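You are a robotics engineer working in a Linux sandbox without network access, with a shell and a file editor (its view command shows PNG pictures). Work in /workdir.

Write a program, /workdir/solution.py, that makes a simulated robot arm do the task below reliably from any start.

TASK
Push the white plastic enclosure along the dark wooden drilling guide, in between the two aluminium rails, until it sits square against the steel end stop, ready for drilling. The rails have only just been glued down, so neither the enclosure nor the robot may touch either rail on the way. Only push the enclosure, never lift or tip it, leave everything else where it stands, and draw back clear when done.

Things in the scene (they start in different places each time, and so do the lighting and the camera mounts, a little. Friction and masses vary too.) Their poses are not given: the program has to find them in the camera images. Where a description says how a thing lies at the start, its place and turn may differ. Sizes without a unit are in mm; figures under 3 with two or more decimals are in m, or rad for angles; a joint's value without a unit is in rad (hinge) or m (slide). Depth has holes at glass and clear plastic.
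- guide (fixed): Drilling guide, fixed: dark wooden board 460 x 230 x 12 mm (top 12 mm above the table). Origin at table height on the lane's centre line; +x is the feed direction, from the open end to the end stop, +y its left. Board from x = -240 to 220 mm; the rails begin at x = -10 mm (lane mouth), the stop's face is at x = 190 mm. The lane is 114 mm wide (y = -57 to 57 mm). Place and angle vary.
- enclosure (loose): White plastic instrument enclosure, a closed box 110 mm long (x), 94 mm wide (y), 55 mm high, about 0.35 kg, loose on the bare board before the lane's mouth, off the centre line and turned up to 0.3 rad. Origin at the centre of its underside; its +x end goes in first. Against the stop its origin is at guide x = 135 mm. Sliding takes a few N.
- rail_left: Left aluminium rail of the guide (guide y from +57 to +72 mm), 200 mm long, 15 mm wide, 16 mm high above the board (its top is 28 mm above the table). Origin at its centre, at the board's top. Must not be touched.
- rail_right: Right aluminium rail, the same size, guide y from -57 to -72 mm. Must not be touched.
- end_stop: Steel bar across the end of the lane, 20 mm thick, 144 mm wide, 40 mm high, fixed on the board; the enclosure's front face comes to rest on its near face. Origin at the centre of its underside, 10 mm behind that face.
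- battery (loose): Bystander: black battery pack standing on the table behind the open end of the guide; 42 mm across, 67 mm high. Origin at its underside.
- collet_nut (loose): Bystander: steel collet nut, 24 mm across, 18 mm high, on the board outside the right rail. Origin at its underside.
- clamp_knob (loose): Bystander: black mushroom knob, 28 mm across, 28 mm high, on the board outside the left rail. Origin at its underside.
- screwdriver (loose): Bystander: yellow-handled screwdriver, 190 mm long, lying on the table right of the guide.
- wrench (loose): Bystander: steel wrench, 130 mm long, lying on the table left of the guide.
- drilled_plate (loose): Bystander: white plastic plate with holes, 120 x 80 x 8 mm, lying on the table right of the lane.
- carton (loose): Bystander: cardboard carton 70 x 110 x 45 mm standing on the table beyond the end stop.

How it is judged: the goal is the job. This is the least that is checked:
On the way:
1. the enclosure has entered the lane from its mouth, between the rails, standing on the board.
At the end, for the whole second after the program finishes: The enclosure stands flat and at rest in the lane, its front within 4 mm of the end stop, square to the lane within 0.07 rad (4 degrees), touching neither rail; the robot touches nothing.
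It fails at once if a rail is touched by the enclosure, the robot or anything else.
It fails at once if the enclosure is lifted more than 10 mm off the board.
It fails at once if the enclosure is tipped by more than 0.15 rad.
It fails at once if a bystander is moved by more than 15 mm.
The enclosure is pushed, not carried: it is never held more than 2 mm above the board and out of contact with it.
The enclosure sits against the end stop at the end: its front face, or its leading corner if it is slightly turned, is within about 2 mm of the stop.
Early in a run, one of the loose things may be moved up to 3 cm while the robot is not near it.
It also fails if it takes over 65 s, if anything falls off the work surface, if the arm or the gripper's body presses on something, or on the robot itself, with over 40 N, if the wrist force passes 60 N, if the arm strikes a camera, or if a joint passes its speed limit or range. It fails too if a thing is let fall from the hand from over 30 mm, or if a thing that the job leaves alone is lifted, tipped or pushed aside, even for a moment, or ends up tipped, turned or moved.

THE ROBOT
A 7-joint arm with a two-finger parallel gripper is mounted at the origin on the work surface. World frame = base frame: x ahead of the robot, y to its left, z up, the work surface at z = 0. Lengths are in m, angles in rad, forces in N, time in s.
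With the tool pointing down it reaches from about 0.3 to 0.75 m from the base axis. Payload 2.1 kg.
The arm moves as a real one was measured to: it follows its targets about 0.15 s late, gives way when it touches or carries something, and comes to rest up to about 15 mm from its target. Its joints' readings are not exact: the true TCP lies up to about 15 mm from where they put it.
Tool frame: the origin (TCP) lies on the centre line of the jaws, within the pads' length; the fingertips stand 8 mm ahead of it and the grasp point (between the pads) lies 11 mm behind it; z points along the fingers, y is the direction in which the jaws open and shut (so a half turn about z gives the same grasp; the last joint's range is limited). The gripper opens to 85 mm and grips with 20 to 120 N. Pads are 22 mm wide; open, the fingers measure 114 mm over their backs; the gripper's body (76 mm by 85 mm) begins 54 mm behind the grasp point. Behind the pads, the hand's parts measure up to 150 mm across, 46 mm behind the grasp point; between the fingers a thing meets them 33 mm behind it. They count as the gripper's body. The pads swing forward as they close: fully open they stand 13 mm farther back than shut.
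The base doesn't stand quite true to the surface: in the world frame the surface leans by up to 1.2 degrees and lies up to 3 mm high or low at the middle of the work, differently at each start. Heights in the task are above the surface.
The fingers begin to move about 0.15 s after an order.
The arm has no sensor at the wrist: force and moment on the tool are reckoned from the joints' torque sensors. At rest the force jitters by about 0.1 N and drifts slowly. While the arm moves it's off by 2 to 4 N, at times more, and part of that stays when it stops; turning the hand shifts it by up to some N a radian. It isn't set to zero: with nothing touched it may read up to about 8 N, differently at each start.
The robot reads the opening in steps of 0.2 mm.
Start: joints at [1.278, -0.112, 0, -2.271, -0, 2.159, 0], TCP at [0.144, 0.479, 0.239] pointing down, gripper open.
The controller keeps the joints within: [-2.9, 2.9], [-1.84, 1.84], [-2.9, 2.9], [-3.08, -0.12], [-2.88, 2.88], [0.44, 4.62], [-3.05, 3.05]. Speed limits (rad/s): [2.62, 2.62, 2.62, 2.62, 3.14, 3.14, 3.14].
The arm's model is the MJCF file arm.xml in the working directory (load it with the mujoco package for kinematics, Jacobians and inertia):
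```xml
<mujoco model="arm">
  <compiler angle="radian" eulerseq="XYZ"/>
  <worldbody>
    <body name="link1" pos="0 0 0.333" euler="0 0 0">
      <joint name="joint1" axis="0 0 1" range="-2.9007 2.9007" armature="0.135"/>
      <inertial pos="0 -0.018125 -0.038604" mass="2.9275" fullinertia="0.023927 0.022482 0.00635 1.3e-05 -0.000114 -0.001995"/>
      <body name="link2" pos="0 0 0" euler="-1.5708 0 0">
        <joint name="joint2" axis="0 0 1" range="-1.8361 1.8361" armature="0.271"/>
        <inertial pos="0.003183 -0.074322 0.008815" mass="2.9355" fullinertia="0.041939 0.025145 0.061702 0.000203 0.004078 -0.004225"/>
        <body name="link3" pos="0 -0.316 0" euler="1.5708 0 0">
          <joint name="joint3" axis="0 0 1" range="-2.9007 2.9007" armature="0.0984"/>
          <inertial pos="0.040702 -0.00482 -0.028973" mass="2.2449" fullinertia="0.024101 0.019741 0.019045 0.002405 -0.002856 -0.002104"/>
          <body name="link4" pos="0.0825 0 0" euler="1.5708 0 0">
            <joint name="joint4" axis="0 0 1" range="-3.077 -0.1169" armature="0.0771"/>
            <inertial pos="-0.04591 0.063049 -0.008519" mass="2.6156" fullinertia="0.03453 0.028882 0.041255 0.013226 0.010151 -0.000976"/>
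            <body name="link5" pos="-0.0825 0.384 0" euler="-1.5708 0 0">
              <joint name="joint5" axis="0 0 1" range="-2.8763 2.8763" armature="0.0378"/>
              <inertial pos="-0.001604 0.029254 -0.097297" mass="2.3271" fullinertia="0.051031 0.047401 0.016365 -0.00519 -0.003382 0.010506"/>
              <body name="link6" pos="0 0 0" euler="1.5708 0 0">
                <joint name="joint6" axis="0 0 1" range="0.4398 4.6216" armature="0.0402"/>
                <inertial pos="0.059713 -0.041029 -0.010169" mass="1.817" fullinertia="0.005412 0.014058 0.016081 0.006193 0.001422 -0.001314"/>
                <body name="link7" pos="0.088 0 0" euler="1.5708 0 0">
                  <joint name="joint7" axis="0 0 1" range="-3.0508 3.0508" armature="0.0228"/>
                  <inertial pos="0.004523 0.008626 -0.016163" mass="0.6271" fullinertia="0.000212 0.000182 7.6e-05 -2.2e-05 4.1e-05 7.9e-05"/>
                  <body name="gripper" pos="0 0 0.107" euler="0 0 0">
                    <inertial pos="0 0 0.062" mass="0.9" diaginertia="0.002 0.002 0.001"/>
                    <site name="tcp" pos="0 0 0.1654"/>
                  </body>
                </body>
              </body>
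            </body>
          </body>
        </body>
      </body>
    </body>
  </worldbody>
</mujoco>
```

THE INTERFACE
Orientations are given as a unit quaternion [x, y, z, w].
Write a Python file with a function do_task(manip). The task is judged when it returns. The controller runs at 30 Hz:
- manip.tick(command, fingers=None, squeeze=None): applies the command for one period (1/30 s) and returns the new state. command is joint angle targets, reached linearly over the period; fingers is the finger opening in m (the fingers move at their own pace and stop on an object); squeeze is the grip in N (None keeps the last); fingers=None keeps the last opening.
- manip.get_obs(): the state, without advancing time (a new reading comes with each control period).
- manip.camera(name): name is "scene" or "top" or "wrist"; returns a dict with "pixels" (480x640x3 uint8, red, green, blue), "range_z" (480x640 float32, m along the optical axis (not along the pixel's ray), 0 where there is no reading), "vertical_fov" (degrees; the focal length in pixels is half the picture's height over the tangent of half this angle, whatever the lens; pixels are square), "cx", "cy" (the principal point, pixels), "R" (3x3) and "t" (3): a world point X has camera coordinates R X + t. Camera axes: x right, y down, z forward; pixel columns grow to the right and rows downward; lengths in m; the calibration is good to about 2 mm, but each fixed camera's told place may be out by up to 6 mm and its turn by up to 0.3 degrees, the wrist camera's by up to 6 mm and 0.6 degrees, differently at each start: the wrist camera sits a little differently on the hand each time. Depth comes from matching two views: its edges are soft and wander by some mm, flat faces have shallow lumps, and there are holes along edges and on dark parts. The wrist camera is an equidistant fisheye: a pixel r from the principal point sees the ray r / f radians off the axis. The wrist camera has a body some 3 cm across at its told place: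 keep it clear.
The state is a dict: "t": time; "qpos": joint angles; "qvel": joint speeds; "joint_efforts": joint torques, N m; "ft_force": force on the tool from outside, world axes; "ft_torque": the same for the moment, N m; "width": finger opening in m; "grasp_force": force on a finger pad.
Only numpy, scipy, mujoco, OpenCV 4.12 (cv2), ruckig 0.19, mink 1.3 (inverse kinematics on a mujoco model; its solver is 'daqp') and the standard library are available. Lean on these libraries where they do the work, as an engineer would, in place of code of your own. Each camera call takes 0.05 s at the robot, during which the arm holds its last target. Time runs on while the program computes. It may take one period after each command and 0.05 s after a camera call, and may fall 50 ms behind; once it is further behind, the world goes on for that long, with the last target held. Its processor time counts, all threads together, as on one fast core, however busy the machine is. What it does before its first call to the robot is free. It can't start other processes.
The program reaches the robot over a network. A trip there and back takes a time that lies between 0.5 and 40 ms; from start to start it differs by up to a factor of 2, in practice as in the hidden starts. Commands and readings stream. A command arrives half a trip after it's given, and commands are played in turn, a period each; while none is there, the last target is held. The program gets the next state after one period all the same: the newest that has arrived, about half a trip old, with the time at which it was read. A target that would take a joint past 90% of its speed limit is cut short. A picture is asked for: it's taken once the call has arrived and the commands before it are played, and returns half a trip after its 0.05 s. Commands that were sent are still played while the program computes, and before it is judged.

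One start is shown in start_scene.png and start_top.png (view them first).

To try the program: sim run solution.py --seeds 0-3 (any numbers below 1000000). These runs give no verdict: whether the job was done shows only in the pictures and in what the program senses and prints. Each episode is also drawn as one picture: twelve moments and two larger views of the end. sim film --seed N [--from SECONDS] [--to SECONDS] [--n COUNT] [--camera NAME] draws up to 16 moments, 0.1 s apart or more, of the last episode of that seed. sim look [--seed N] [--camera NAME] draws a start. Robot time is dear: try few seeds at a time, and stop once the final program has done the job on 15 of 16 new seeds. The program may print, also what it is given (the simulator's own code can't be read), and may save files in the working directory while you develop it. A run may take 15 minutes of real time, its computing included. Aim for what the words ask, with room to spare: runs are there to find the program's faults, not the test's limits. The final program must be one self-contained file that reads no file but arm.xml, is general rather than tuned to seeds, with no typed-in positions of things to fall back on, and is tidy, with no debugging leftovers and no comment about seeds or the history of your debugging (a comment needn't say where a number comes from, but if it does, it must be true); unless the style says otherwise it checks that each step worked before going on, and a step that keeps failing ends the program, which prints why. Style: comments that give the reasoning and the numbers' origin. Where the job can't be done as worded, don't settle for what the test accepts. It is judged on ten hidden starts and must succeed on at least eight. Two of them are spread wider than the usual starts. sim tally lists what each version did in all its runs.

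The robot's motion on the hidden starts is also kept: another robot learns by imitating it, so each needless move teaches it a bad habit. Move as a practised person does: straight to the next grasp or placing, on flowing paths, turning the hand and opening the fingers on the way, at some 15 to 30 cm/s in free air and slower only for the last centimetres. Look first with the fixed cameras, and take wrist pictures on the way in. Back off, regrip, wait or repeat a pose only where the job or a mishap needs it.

View /workdir/start_scene.png

View /workdir/start_top.png

```bash
cd /workdir; ls -la; sim --help; sim run --help; sim look --help; sim film --help; nproc; python -V
```

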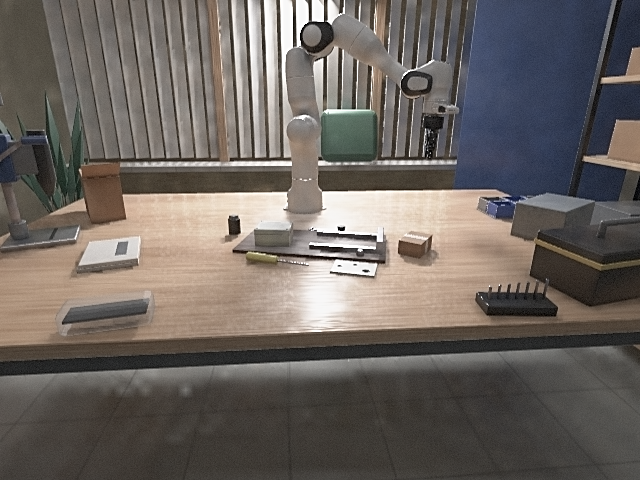

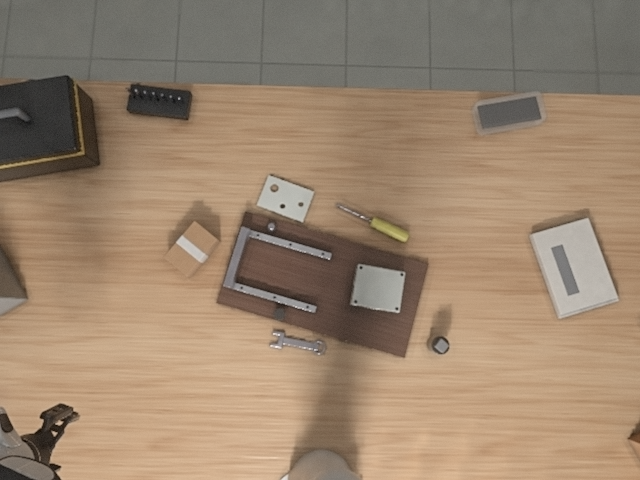

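```text
total 824
drwxr-xr-x  3 agent agent   4096 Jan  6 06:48 .
drwxr-xr-x 23 root  root    4096 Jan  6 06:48 ..
-rw-r--r--  1 agent agent   2521 Jan  1  1970 arm.xml
drwxr-xr-x  2 agent agent   4096 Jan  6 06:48 pics
-rw-r--r--  1 agent agent 449841 Jan  1  1970 start_scene.png
-rw-r--r--  1 agent agent 375363 Jan  1  1970 start_top.png
usage: sim [-h] {run,look,film,tally} ...

positional arguments:
  {run,look,film,tally}

options:
  -h, --help            show this help message and exit
usage: sim run [-h] [--seeds SEEDS] [--film] program

positional arguments:
  program

options:
  -h, --help     show this help message and exit
  --seeds SEEDS
  --film
usage: sim look [-h] [--seed SEED] [--camera CAMERA]

options:
  -h, --help       show this help message and exit
  --seed SEED
  --camera CAMERA
usage: sim film [-h] [--seed SEED] [--from START] [--to STOP] [--n N]
                [--camera CAMERA]

options:
  -h, --help       show this help message and exit
  --seed SEED
  --from START
  --to STOP
  --n N
  --camera CAMERA
4
Python 3.13.15
```

```bash
cd /workdir; mkdir -p data; cat > grab.py <<'E'
import numpy as np, pickle, os, time
def do_task(manip):
    d={'obs':manip.get_obs()}
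    for c in ('top','scene','wrist'):
        d[c]=manip.camera(c)
    d['top2']=manip.camera('top')
    n=len(os.listdir('data'))
    pickle.dump(d,open(f'data/g{n}_{os.getpid()}.pkl','wb'))
    print(n,d['obs'])
    for c in ('top','scene','wrist'):
        print(c,{k:v for k,v in d[c].items() if k not in('pixels','range_z')})
E
time sim run grab.py --seeds 0-3; ls data pics; sim tally
```

```text
seed 0: ran (1.52 s)
  peaks (forces smoothed over 0.04 s; joint_speed as a share of its limit): {'wrist_N': 0.05, 'joint_speed': 0.0}
  printed:
    3 {'t': 0.0, 'qpos': array([ 1.27799227e+00, -1.08215317e-01,  2.49330096e-05, -2.27019304e+00,
           -1.00812553e-07,  2.15927428e+00,  1.44534614e-05]), 'qvel': array([-0.00074802, -0.00060622, -0.0003289 ,  0.00011558,  0.00045205,
            0.00107022,  0.00057683]), 'joint_efforts': array([  0.81174953, -29.72390532,   0.74630249,  23.66419797,
             1.01579781,   1.91895977,  -0.16093094]), 'ft_force': array([ 2.50544103,  2.76245236, -4.49614475]), 'ft_torque': array([ 0.3748136 , -0.62335578, -0.17525678]), 'grasp_force': 0.0, 'width': 0.085374}
    top {'vertical_fov': 51.68398924353461, 'cx': 321.96672086986314, 'cy': 236.95105826061726, 'R': array([[-0.00731377, -0.99993029, -0.00926924],
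           [-0.98699117,  0.0087073 , -0.16053852],
           [ 0.16060804,  0.00797452, -0.98698605]]), 't': array([0.010628  , 0.56789968, 1.09403432])}
    scene {'vertical_fov': 64.18513219900377, 'cx': 317.4424919269211, 'cy': 240.18823512168143, 'R': array([[ 0.07846337,  0.99676333,  0.01750316],
           [ 0.37320661, -0.0130885 , -0.92765593],
           [-0.92442432,  0.07931931, -0.37302563]]), 't': array([-0.0658537 , -0.17049226,  1.65307412])}
    wrist {'vertical_fov': 58.29364202575553, 'cx': 318.0995241599791, 'cy': 236.71256554172828, 'R': array([[-0.95746427,  0.28854958,  0.00114457],
           [ 0.27505795,  0.91148322,  0.30584551],
           [ 0.08720834,  0.29315097, -0.95208047]]), 't': array([ 0.00590181, -0.51369271,  0.22637779])}
seed 1: ran (1.53 s)
  peaks (forces smoothed over 0.04 s; joint_speed as a share of its limit): {'wrist_N': 0.03, 'joint_speed': 0.0}
  printed:
    2 {'t': 0.0, 'qpos': array([ 1.27800855e+00, -1.08179309e-01,  5.46852752e-05, -2.27019547e+00,
            2.38330250e-06,  2.15930243e+00, -4.08071060e-06]), 'qvel': array([-0.0006917 , -0.00019062,  0.00046973,  0.00043619,  0.00048584,
            0.00050248,  0.00030652]), 'joint_efforts': array([  0.1928466 , -27.82395609,   0.16456592,  25.00243801,
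             0.65059591,   3.22384425,  -0.16137826]), 'ft_force': array([-0.15581909, -4.09729115, -1.19888556]), 'ft_torque': array([-0.19536303,  0.05124488, -0.17107065]), 'grasp_force': 0.0, 'width': 0.085374}
    top {'vertical_fov': 51.68398924353461, 'cx': 321.96672086986314, 'cy': 236.95105826061726, 'R': array([[-1.99614794e-02, -9.99797143e-01, -2.68556550e-03],
           [-9.88003551e-01,  2.01372915e-02, -1.53112614e-01],
           [ 1.53135634e-01, -4.03006053e-04, -9.88205098e-01]]), 't': array([0.03279039, 0.56420305, 1.11919126])}
    scene {'vertical_fov': 64.18513219900377, 'cx': 317.4424919269211, 'cy': 240.18823512168143, 'R': array([[ 0.10546435,  0.9944038 ,  0.00619275],
           [ 0.33284992, -0.02943171, -0.9425204 ],
           [-0.9370636 ,  0.10146356, -0.33409123]]), 't': array([-0.08882345, -0.15769456,  1.64824341])}
    wrist {'vertical_fov': 58.29364202575553, 'cx': 318.0995241599791, 'cy': 236.71256554172828, 'R': array([[-0.95747865,  0.28850189,  0.00113977],
           [ 0.27501265,  0.91150238,  0.30582914],
           [ 0.08719338,  0.29313832, -0.95208573]]), 't': array([ 0.00590359, -0.51368955,  0.2263775 ])}
seed 2: ran (1.52 s)
  peaks (forces smoothed over 0.04 s; joint_speed as a share of its limit): {'wrist_N': 0.07, 'joint_speed': 0.0}
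  printed:
    0 {'t': 0.0, 'qpos': array([ 1.27801451e+00, -1.08213926e-01,  7.64940241e-06, -2.27019610e+00,
           -7.69306967e-06,  2.15930552e+00,  2.18889492e-06]), 'qvel': array([ 0.00045359,  0.00012723,  0.00066028, -0.00057846,  0.00033614,
            0.00029241, -0.0002956 ]), 'joint_efforts': array([ -0.09559586, -29.92290355,  -0.13741377,  24.96831155,
             0.37266512,   2.79784291,  -0.08864927]), 'ft_force': array([-0.20567995, -0.35784814, -4.24801696]), 'ft_torque': array([ 0.13201833,  0.29993669, -0.03346116]), 'grasp_force': 0.0, 'width': 0.085374}
    top {'vertical_fov': 51.68398924353461, 'cx': 321.96672086986314, 'cy': 236.95105826061726, 'R': array([[ 0.01436444, -0.99980459,  0.01358107],
           [-0.98560738, -0.01644591, -0.16824869],
           [ 0.16843916, -0.01096881, -0.98565102]]), 't': array([-6.41173553e-04,  5.70005151e-01,  1.11383950e+00])}
    scene {'vertical_fov': 64.18513219900377, 'cx': 317.4424919269211, 'cy': 240.18823512168143, 'R': array([[ 0.06900275,  0.99758454, -0.00798147],
           [ 0.3690775 , -0.03296027, -0.92881398],
           [-0.92683354,  0.06114494, -0.37046036]]), 't': array([-0.04539129, -0.18364706,  1.66545473])}
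    wrist {'vertical_fov': 58.29364202575553, 'cx': 318.0995241599791, 'cy': 236.71256554172828, 'R': array([[-0.95746137,  0.28855922,  0.00114558],
           [ 0.27506704,  0.91147909,  0.30584961],
           [ 0.08721155,  0.2931543 , -0.95207915]]), 't': array([ 0.00591062, -0.51369242,  0.22637509])}
seed 3: ran (1.52 s)
  peaks (forces smoothed over 0.04 s; joint_speed as a share of its limit): {'wrist_N': 0.03, 'joint_speed': 0.0}
  printed:
    1 {'t': 0.0, 'qpos': array([ 1.27800506e+00, -1.08209211e-01, -1.53467446e-06, -2.27019540e+00,
            1.48559699e-05,  2.15929351e+00,  5.50320650e-06]), 'qvel': array([ 7.86785757e-05,  2.64962117e-04, -2.50930408e-04, -4.45695884e-04,
            2.82766623e-05, -1.05584993e-04, -2.70470045e-04]), 'joint_efforts': array([ 1.20826168e+00, -2.66553786e+01,  1.13734992e+00,  2.14864698e+01,
            7.88127636e-01,  1.96030300e+00, -1.82520626e-02]), 'ft_force': array([1.7489201 , 0.96395468, 2.05987968]), 'ft_torque': array([ 0.13199925, -0.15529822, -0.04673709]), 'grasp_force': 0.0, 'width': 0.085374}
    top {'vertical_fov': 51.68398924353461, 'cx': 321.96672086986314, 'cy': 236.95105826061726, 'R': array([[ 0.0234107 , -0.99965017, -0.01230749],
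           [-0.98770781, -0.02122437, -0.15486384],
           [ 0.15454844,  0.01578168, -0.98785916]]), 't': array([0.01988697, 0.54778322, 1.1183068 ])}
    scene {'vertical_fov': 64.18513219900377, 'cx': 317.4424919269211, 'cy': 240.18823512168143, 'R': array([[ 7.89856845e-02,  9.96875734e-01,  1.78652247e-04],
           [ 3.87600439e-01, -3.05457228e-02, -9.21321257e-01],
           [-9.18437348e-01,  7.28404358e-02, -3.88802147e-01]]), 't': array([-0.05270755, -0.19805655,  1.6608294 ])}
    wrist {'vertical_fov': 58.29364202575553, 'cx': 318.0995241599791, 'cy': 236.71256554172828, 'R': array([[-0.95746135,  0.28855928,  0.00114559],
           [ 0.27506745,  0.91148022,  0.30584589],
           [ 0.08721049,  0.29315073, -0.95208034]]), 't': array([ 0.00590485, -0.51369287,  0.22637882])}
4 run
data:
g0_905.pkl
g1_901.pkl
g2_904.pkl
g3_902.pkl

pics:
version 1, grab.py: 4 runs, on seeds 0-3; peak wrist force 0 N, highest fall 0 mm, largest shift of a thing to be left alone 0 mm
The program as it stands hasn't run.

real	0m10.850s
user	0m0.047s
sys	0m0.004s
```

```bash
cd /workdir; cat > v.py <<'E'
import pickle,glob,numpy as np,cv2
rows=[]
for f in sorted(glob.glob('data/g*.pkl')):
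    d=pickle.load(open(f,'rb')); c=d['top']
    z=c['range_z']; fo=240/np.tan(np.radians(c['vertical_fov']/2))
    u,v=np.meshgrid(np.arange(640),np.arange(480))
    P=np.stack([(u-c['cx'])/fo*z,(v-c['cy'])/fo*z,z],-1); W=(P-c['t'])@c['R']
    h=cv2.applyColorMap(np.clip((W[...,2]+.015)/.09*255,0,255).astype(np.uint8),cv2.COLORMAP_TURBO); h[z==0]=0
    s=np.s_[140:400,150:490]
    rows.append(cv2.resize(np.hstack([c['pixels'][...,::-1][s],h[s]]),None,fx=2,fy=2,interpolation=cv2.INTER_NEAREST))
cv2.imwrite('a.png',np.vstack(rows[:2]));cv2.imwrite('b.png',np.vstack(rows[2:]))
cv2.imwrite('c.png',d['wrist']['pixels'][...,::-1])
E
python v.py
```

View /workdir/a.png

View /workdir/b.png

View /workdir/c.png

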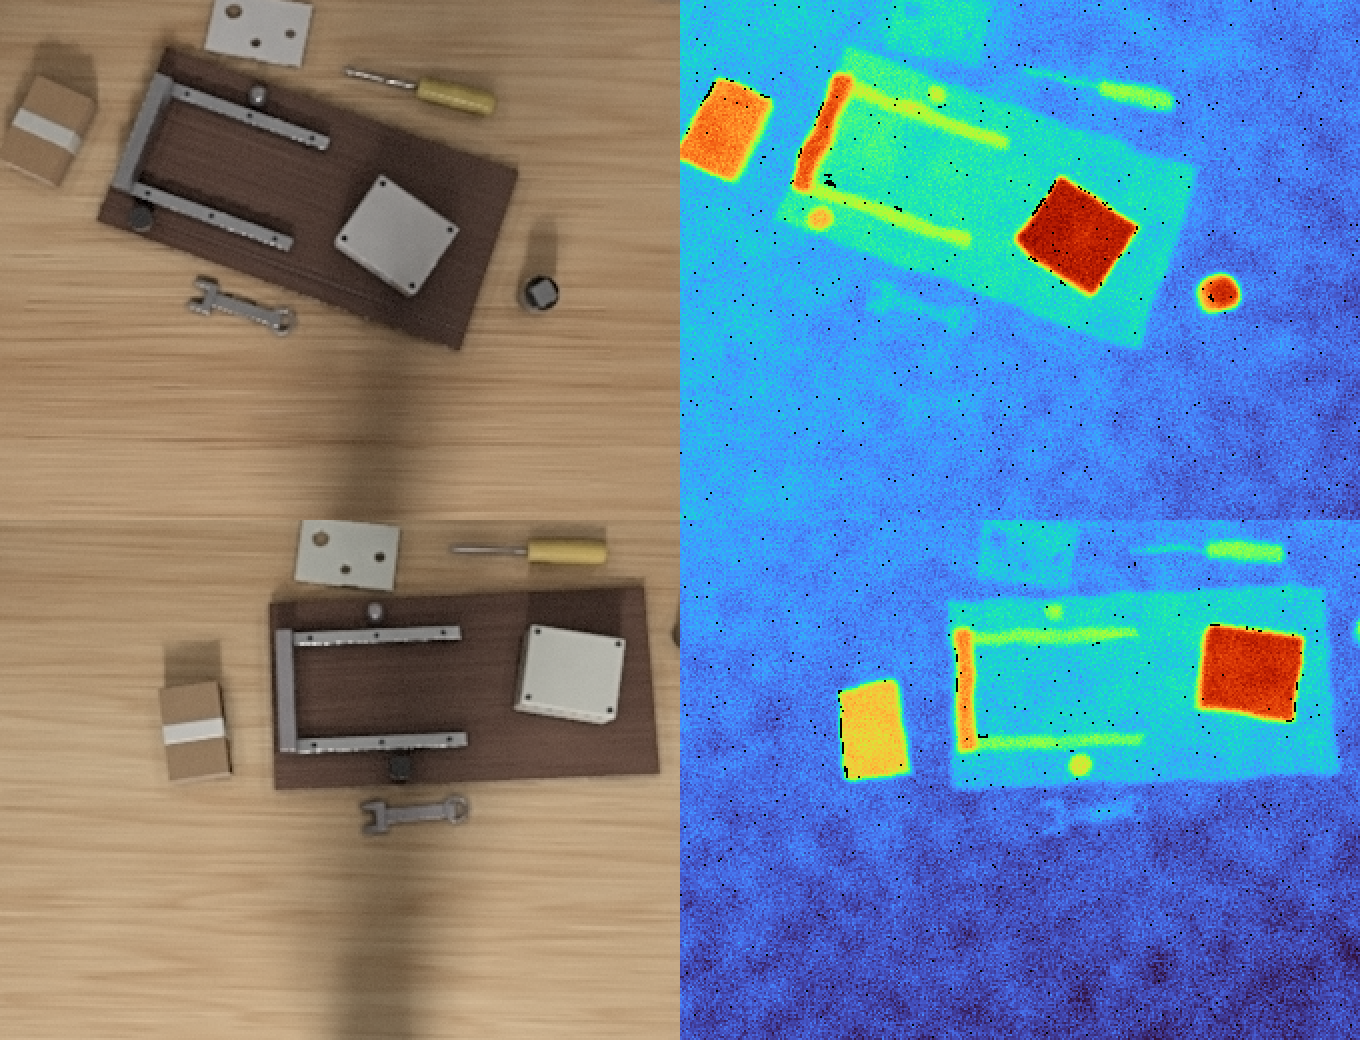

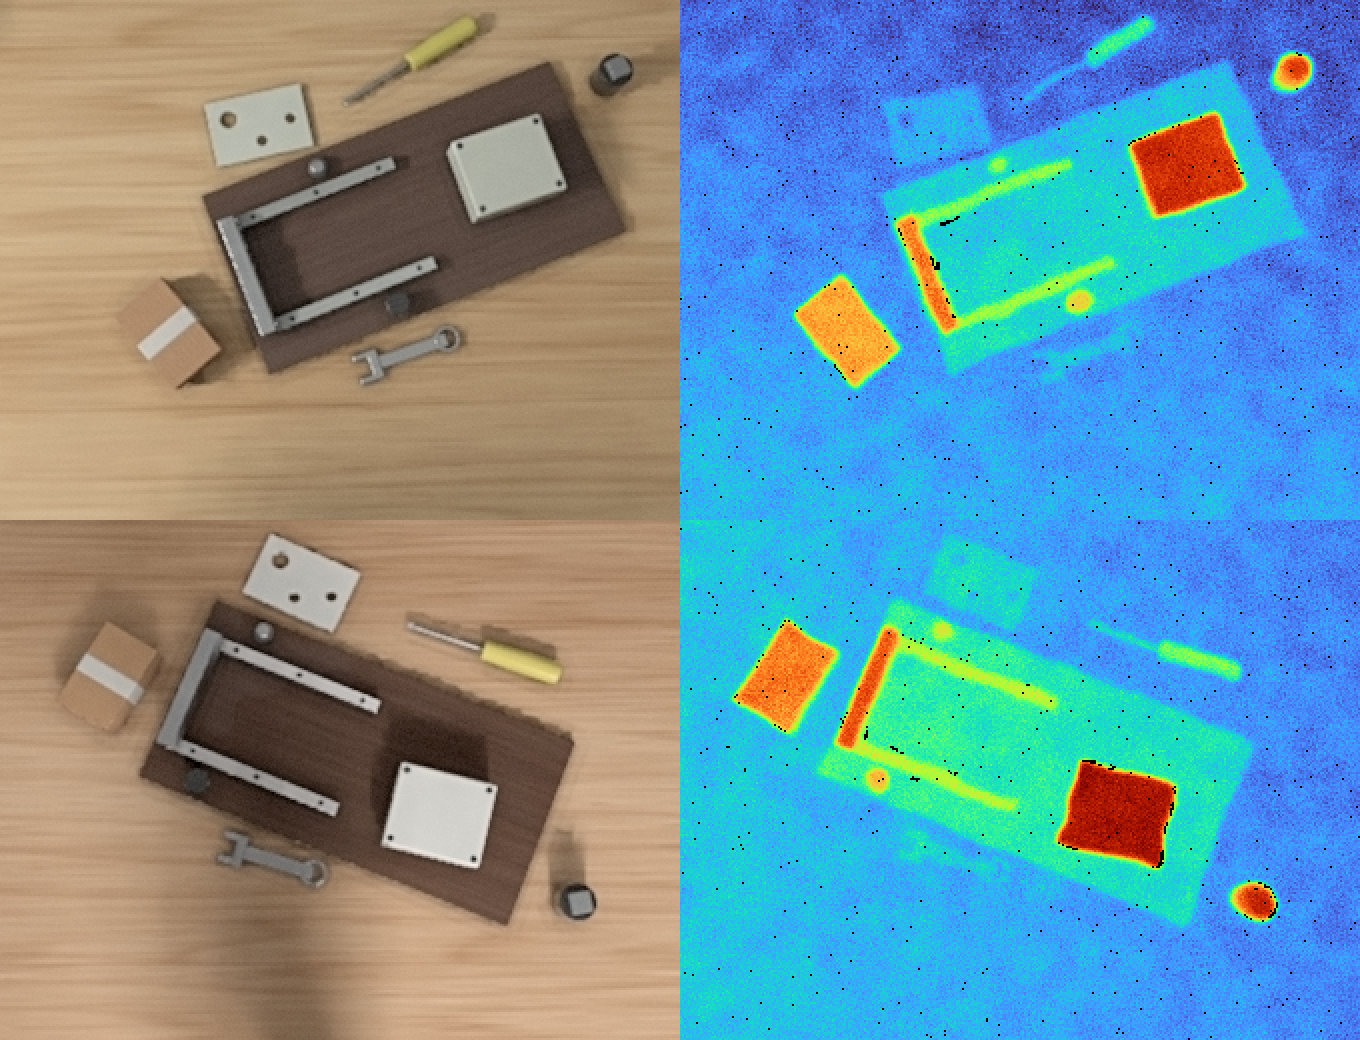

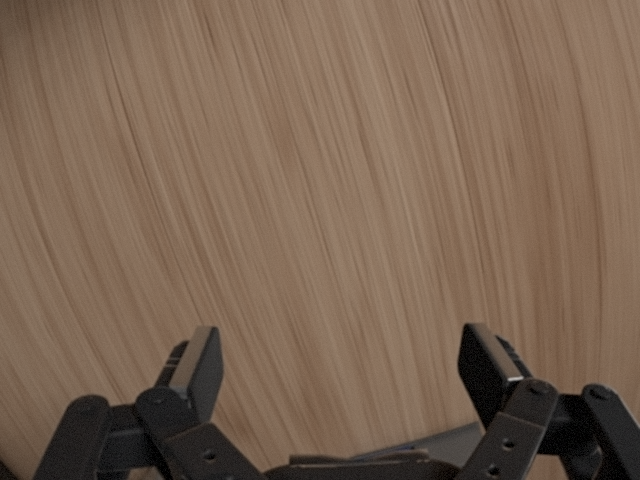

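```bash
cd /workdir; cat > per.py <<'E'
import numpy as np, cv2
from scipy.optimize import least_squares
def rot2(a): return np.array([[np.cos(a),-np.sin(a)],[np.sin(a),np.cos(a)]])
def cloud(c,fish,step=1):
    z=c['range_z'][::step,::step]; f=240/np.tan(np.radians(c['vertical_fov']/2))
    u,v=np.meshgrid((np.arange(0,640,step)-c['cx'])/f,(np.arange(0,480,step)-c['cy'])/f)
    if fish:
        r=np.hypot(u,v); k=np.tan(r)/r; u,v=u*k,v*k
    return (np.stack([u*z,v*z,z],-1)-c['t'])@c['R'], z>0
def plane(P,tols):
    co=np.array([0,0,np.median(P[:,2])]); A=np.c_[P[:,:2],np.ones(len(P))]
    for t in tols:
        m=abs(A@co-P[:,2])<t; co=np.linalg.lstsq(A[m],P[m,2],rcond=None)[0]
    return co
def sd(p,cx,cy,hx,hy): return np.maximum(abs(p[...,0]-cx)-hx,abs(p[...,1]-cy)-hy)
def gh(p,s):
    S=lambda d:np.clip(.5-d/s,0,1)
    return .012*S(sd(p,-.01,0,.23,.115))+np.maximum(.016*S(sd(np.stack([p[...,0],abs(p[...,1])],-1),.09,.0645,.1,.0075)),.04*S(sd(p,.2,0,.01,.072)))
def survey(c):
    W,ok=cloud(c,False)
    ok&=(W[...,0]>.15)&(W[...,0]<.95)&(abs(W[...,1])<.6)&(abs(W[...,2])<.12)
    P=W[ok]; co=plane(P[::17],(.015,.008,.004,.003)); h=P[:,2]-P[:,:2]@co[:2]-co[2]
    g=.005; o=np.array([.15,-.6]); ij=((P[:,:2]-o)/g).astype(int); k=ij[:,0]*240+ij[:,1]
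    H=(np.bincount(k,np.clip(h,0,.07),160*240)/np.maximum(np.bincount(k,None,160*240),1)).reshape(160,240).astype(np.float32)
    n=53; G=np.stack(np.meshgrid(*[np.arange(-n,n+1)*g]*2,indexing='ij'),-1)
    best=(-1,)
    Hc=np.minimum(H,.03)
    for a in np.arange(0,2*np.pi,.07):
        T=np.minimum(gh(G@rot2(a),g),.03).astype(np.float32)
        r=cv2.matchTemplate(cv2.copyMakeBorder(Hc,n,n,n,n,0),T,cv2.TM_CCOEFF_NORMED); _,mx,_,l=cv2.minMaxLoc(r)
        if mx>best[0]: best=(mx,*(o+(np.array(l[::-1])+.5)*g),a)
    x=np.array(best[1:])
    L=(P[:,:2]-x[:2])@rot2(x[2]); m=sd(L,-.01,0,.25,.135)<0
    for s in (.015,.007):
        x=least_squares(lambda x:gh((P[m,:2]-x[:2])@rot2(x[2]),s)-h[m],x,loss='cauchy',f_scale=.004,x_scale=[1,1,5]).x
    L=(P[:,:2]-x[:2])@rot2(x[2]); m=(sd(L,-.1,0,.14,.13)<0)&(abs(h-.067)<.008)
    e=np.r_[np.median(L[m],0),0]; m=np.hypot(*(L-e[:2]).T)<.095
    for s in (.02,.007):
        e=least_squares(lambda e:.012+.055*np.clip(.5-sd((L[m]-e[:2])@rot2(e[2]),0,0,.055,.047)/s,0,1)-h[m],e,loss='soft_l1',f_scale=.01,x_scale=[1,1,15]).x
    return co,x,e,best[0]
if __name__=='__main__':
    import pickle,glob,time
    np.set_printoptions(precision=4,suppress=True)
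    for f in sorted(glob.glob('data/g*.pkl')):
        d=pickle.load(open(f,'rb'))
        for k in('top','top2'):
            t=time.time();print(survey(d[k]),time.time()-t)
    import mujoco
    m=mujoco.MjModel.from_xml_path('arm.xml');D=mujoco.MjData(m);D.qpos[:]=d['obs']['qpos'];mujoco.mj_forward(m,D)
    R=D.site_xmat[0].reshape(3,3);p=D.site_xpos[0];c=d['wrist']
    print(R,p,R.T@(-c['R'].T@c['t']-p),c['R']@R)
E
python per.py; sim look --seed 5 --camera top; ls pics
```

```text
(array([ 0.0062,  0.0144, -0.0009]), array([0.5779, 0.06  , 1.2408]), array([-0.1239,  0.0171, -0.2601]), 0.8086169362068176) 0.7704722881317139
(array([ 0.0063,  0.0144, -0.0009]), array([0.5779, 0.0607, 1.242 ]), array([-0.1242,  0.0163, -0.2356]), 0.8089485764503479) 0.5617411136627197
(array([ 0.0193,  0.0026, -0.0128]), array([ 0.59  , -0.0959,  1.6336]), array([-0.1342, -0.0033, -0.1945]), 0.8335757255554199) 0.5992062091827393
(array([ 0.0195,  0.0026, -0.0128]), array([ 0.5898, -0.0963,  1.6329]), array([-0.134 , -0.0038, -0.209 ]), 0.8331653475761414) 0.5000157356262207
(array([-0.0186,  0.0043,  0.0097]), array([ 0.5439, -0.0506,  1.9291]), array([-0.1294, -0.0061, -0.0604]), 0.7576979994773865) 0.6422598361968994
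(array([-0.0188,  0.004 ,  0.0098]), array([ 0.5435, -0.0503,  1.9305]), array([-0.131 , -0.0062, -0.0911]), 0.7551807761192322) 0.48809814453125
(array([-0.001 ,  0.0125,  0.0052]), array([0.5255, 0.0022, 1.1817]), array([-0.1199,  0.0287,  0.1514]), 0.7725808024406433) 0.45391297340393066
(array([-0.0007,  0.0127,  0.0051]), array([0.5253, 0.0019, 1.1842]), array([-0.1194,  0.029 ,  0.1459]), 0.7745975852012634) 0.4968535900115967
[[ 0.2886  0.9574 -0.0008]
 [ 0.9574 -0.2886 -0.0026]
 [-0.0027 -0.     -1.    ]] [0.1443 0.4787 0.2379] [-0.0805  0.0063 -0.1345] [[-0.0001 -1.     -0.0011]
 [ 0.9513  0.0003 -0.3084]
 [ 0.3084 -0.0011  0.9513]]
picture: /workdir/pics/look_1.png
look_1.png
```

```bash
cd /workdir; (sed '/^if __name__/,$d' per.py; cat <<'E'
import mujoco, mink, pickle, os
M=mujoco.MjModel.from_xml_path('arm.xml'); D=mujoco.MjData(M)
def fk(q):
    D.qpos[:]=q; mujoco.mj_kinematics(M,D); return D.site_xpos[0].copy(),D.site_xmat[0].reshape(3,3).copy()
def toolR(psi,lam):
    f=np.array([np.cos(psi),np.sin(psi),0]);u=np.array([0,0,1.])
    z=np.sin(lam)*f-np.cos(lam)*u; x=-(np.cos(lam)*f+np.sin(lam)*u); return np.c_[x,np.cross(z,x),z]
cfg=mink.Configuration(M); task=mink.FrameTask('tcp','site',1.,.3); post=mink.PostureTask(M,[0,0,1e-2,0,0,0,0]); post.set_target(np.zeros(7))
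def ik(q,w,n=2):
    cfg.update(q); task.set_target(mink.SE3.from_rotation_and_translation(mink.SO3.from_matrix(toolR(w[3],w[4])),w[:3]))
    for _ in range(n): cfg.integrate_inplace(mink.solve_ik(cfg,[task,post],1.,'daqp',damping=1e-6),1.)
    return cfg.q.copy()
def do_task(manip):
    log=[];fr=[]
    o=manip.get_obs(); c=manip.camera('top'); co,g,e,_=survey(c); print(co,g,e)
    q=o['qpos'].copy(); p,R=fk(q); w=np.r_[p,np.arctan2(-R[1,0],-R[0,0])%(2*np.pi),0]
    def snap(tag,top=False):
        fr.append(dict(tag=tag,wrist=manip.camera('wrist'),obs=manip.get_obs(),top=manip.camera('top') if top else None))
    def go(w1,T,pics=0):
        nonlocal q,w
        n=int(T*30); w0=w.copy()
        for i in range(1,n+1):
            s=i/n; s=s**3*(10-15*s+6*s*s); w=w0+(w1-w0)*s; q=ik(q,w); o=manip.tick(q,fingers=.056); log.append((w.copy(),q.copy(),o))
            if pics and i%pics==0: snap('mv')
    def at(x,y,h,dpsi=0):
        xy=g[:2]+rot2(g[2])@(e[:2]+rot2(e[2])@[x,y]); return np.r_[xy,xy@co[:2]+co[2]+.012+h,g[2]+e[2]+dpsi,np.radians(25)]
    go(at(-.085,0,.15),3); go(w,.5); snap('hover',1)
    go(at(-.085,0,.09),1); go(w,.5); snap('mid',1)
    go(at(-.085,0,.037),1); go(w,.5); snap('low',1)
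    go(at(-.058,0,.037),1); go(w,.5); snap('touch',1)
    go(at(-.03,0,.037),1.5,9); go(w,.5); snap('push',1)
    sg=-np.sign(e[1]+.1*e[2])
    go(at(-.01,sg*.012,.037),1.5,9); go(w,.5); snap('diag',1)
    go(at(-.03,sg*.012,.15),1.5)
    pickle.dump(dict(log=log,fr=fr,top=c,co=co,g=g,e=e),open(f'data/e_{int(abs(e[1])*1e3)}.pkl','wb'))
E
) > exp1.py; sim run exp1.py --seeds 0-1; ls pics data
```

```text
seed 0: ran (16.88 s, 0.72 s of it while the program computed)
  peaks (forces smoothed over 0.04 s; joint_speed as a share of its limit): {'wrist_N': 5.19, 'joint_speed': 0.59}
  printed:
    [-0.00098652  0.01250852  0.0052453 ] [0.5255232  0.00217255 1.18172281] [-0.11987671  0.02874381  0.15140501]
seed 1: ran (17.09 s, 0.81 s of it while the program computed)
  peaks (forces smoothed over 0.04 s; joint_speed as a share of its limit): {'wrist_N': 1.58, 'joint_speed': 0.55}
  printed:
    [-0.01864826  0.00426038  0.00971671] [ 0.5438955  -0.05057299  1.9291164 ] [-0.12943837 -0.00610424 -0.06043204]
seed 0 drawn, picture: /workdir/pics/film_6_0.png
seed 1 drawn, picture: /workdir/pics/film_6_1.png
2 run
data:
e_28.pkl
e_6.pkl
g0_905.pkl
g1_901.pkl
g2_904.pkl
g3_902.pkl

pics:
film_6_0.png
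film_6_1.png
look_1.png
```

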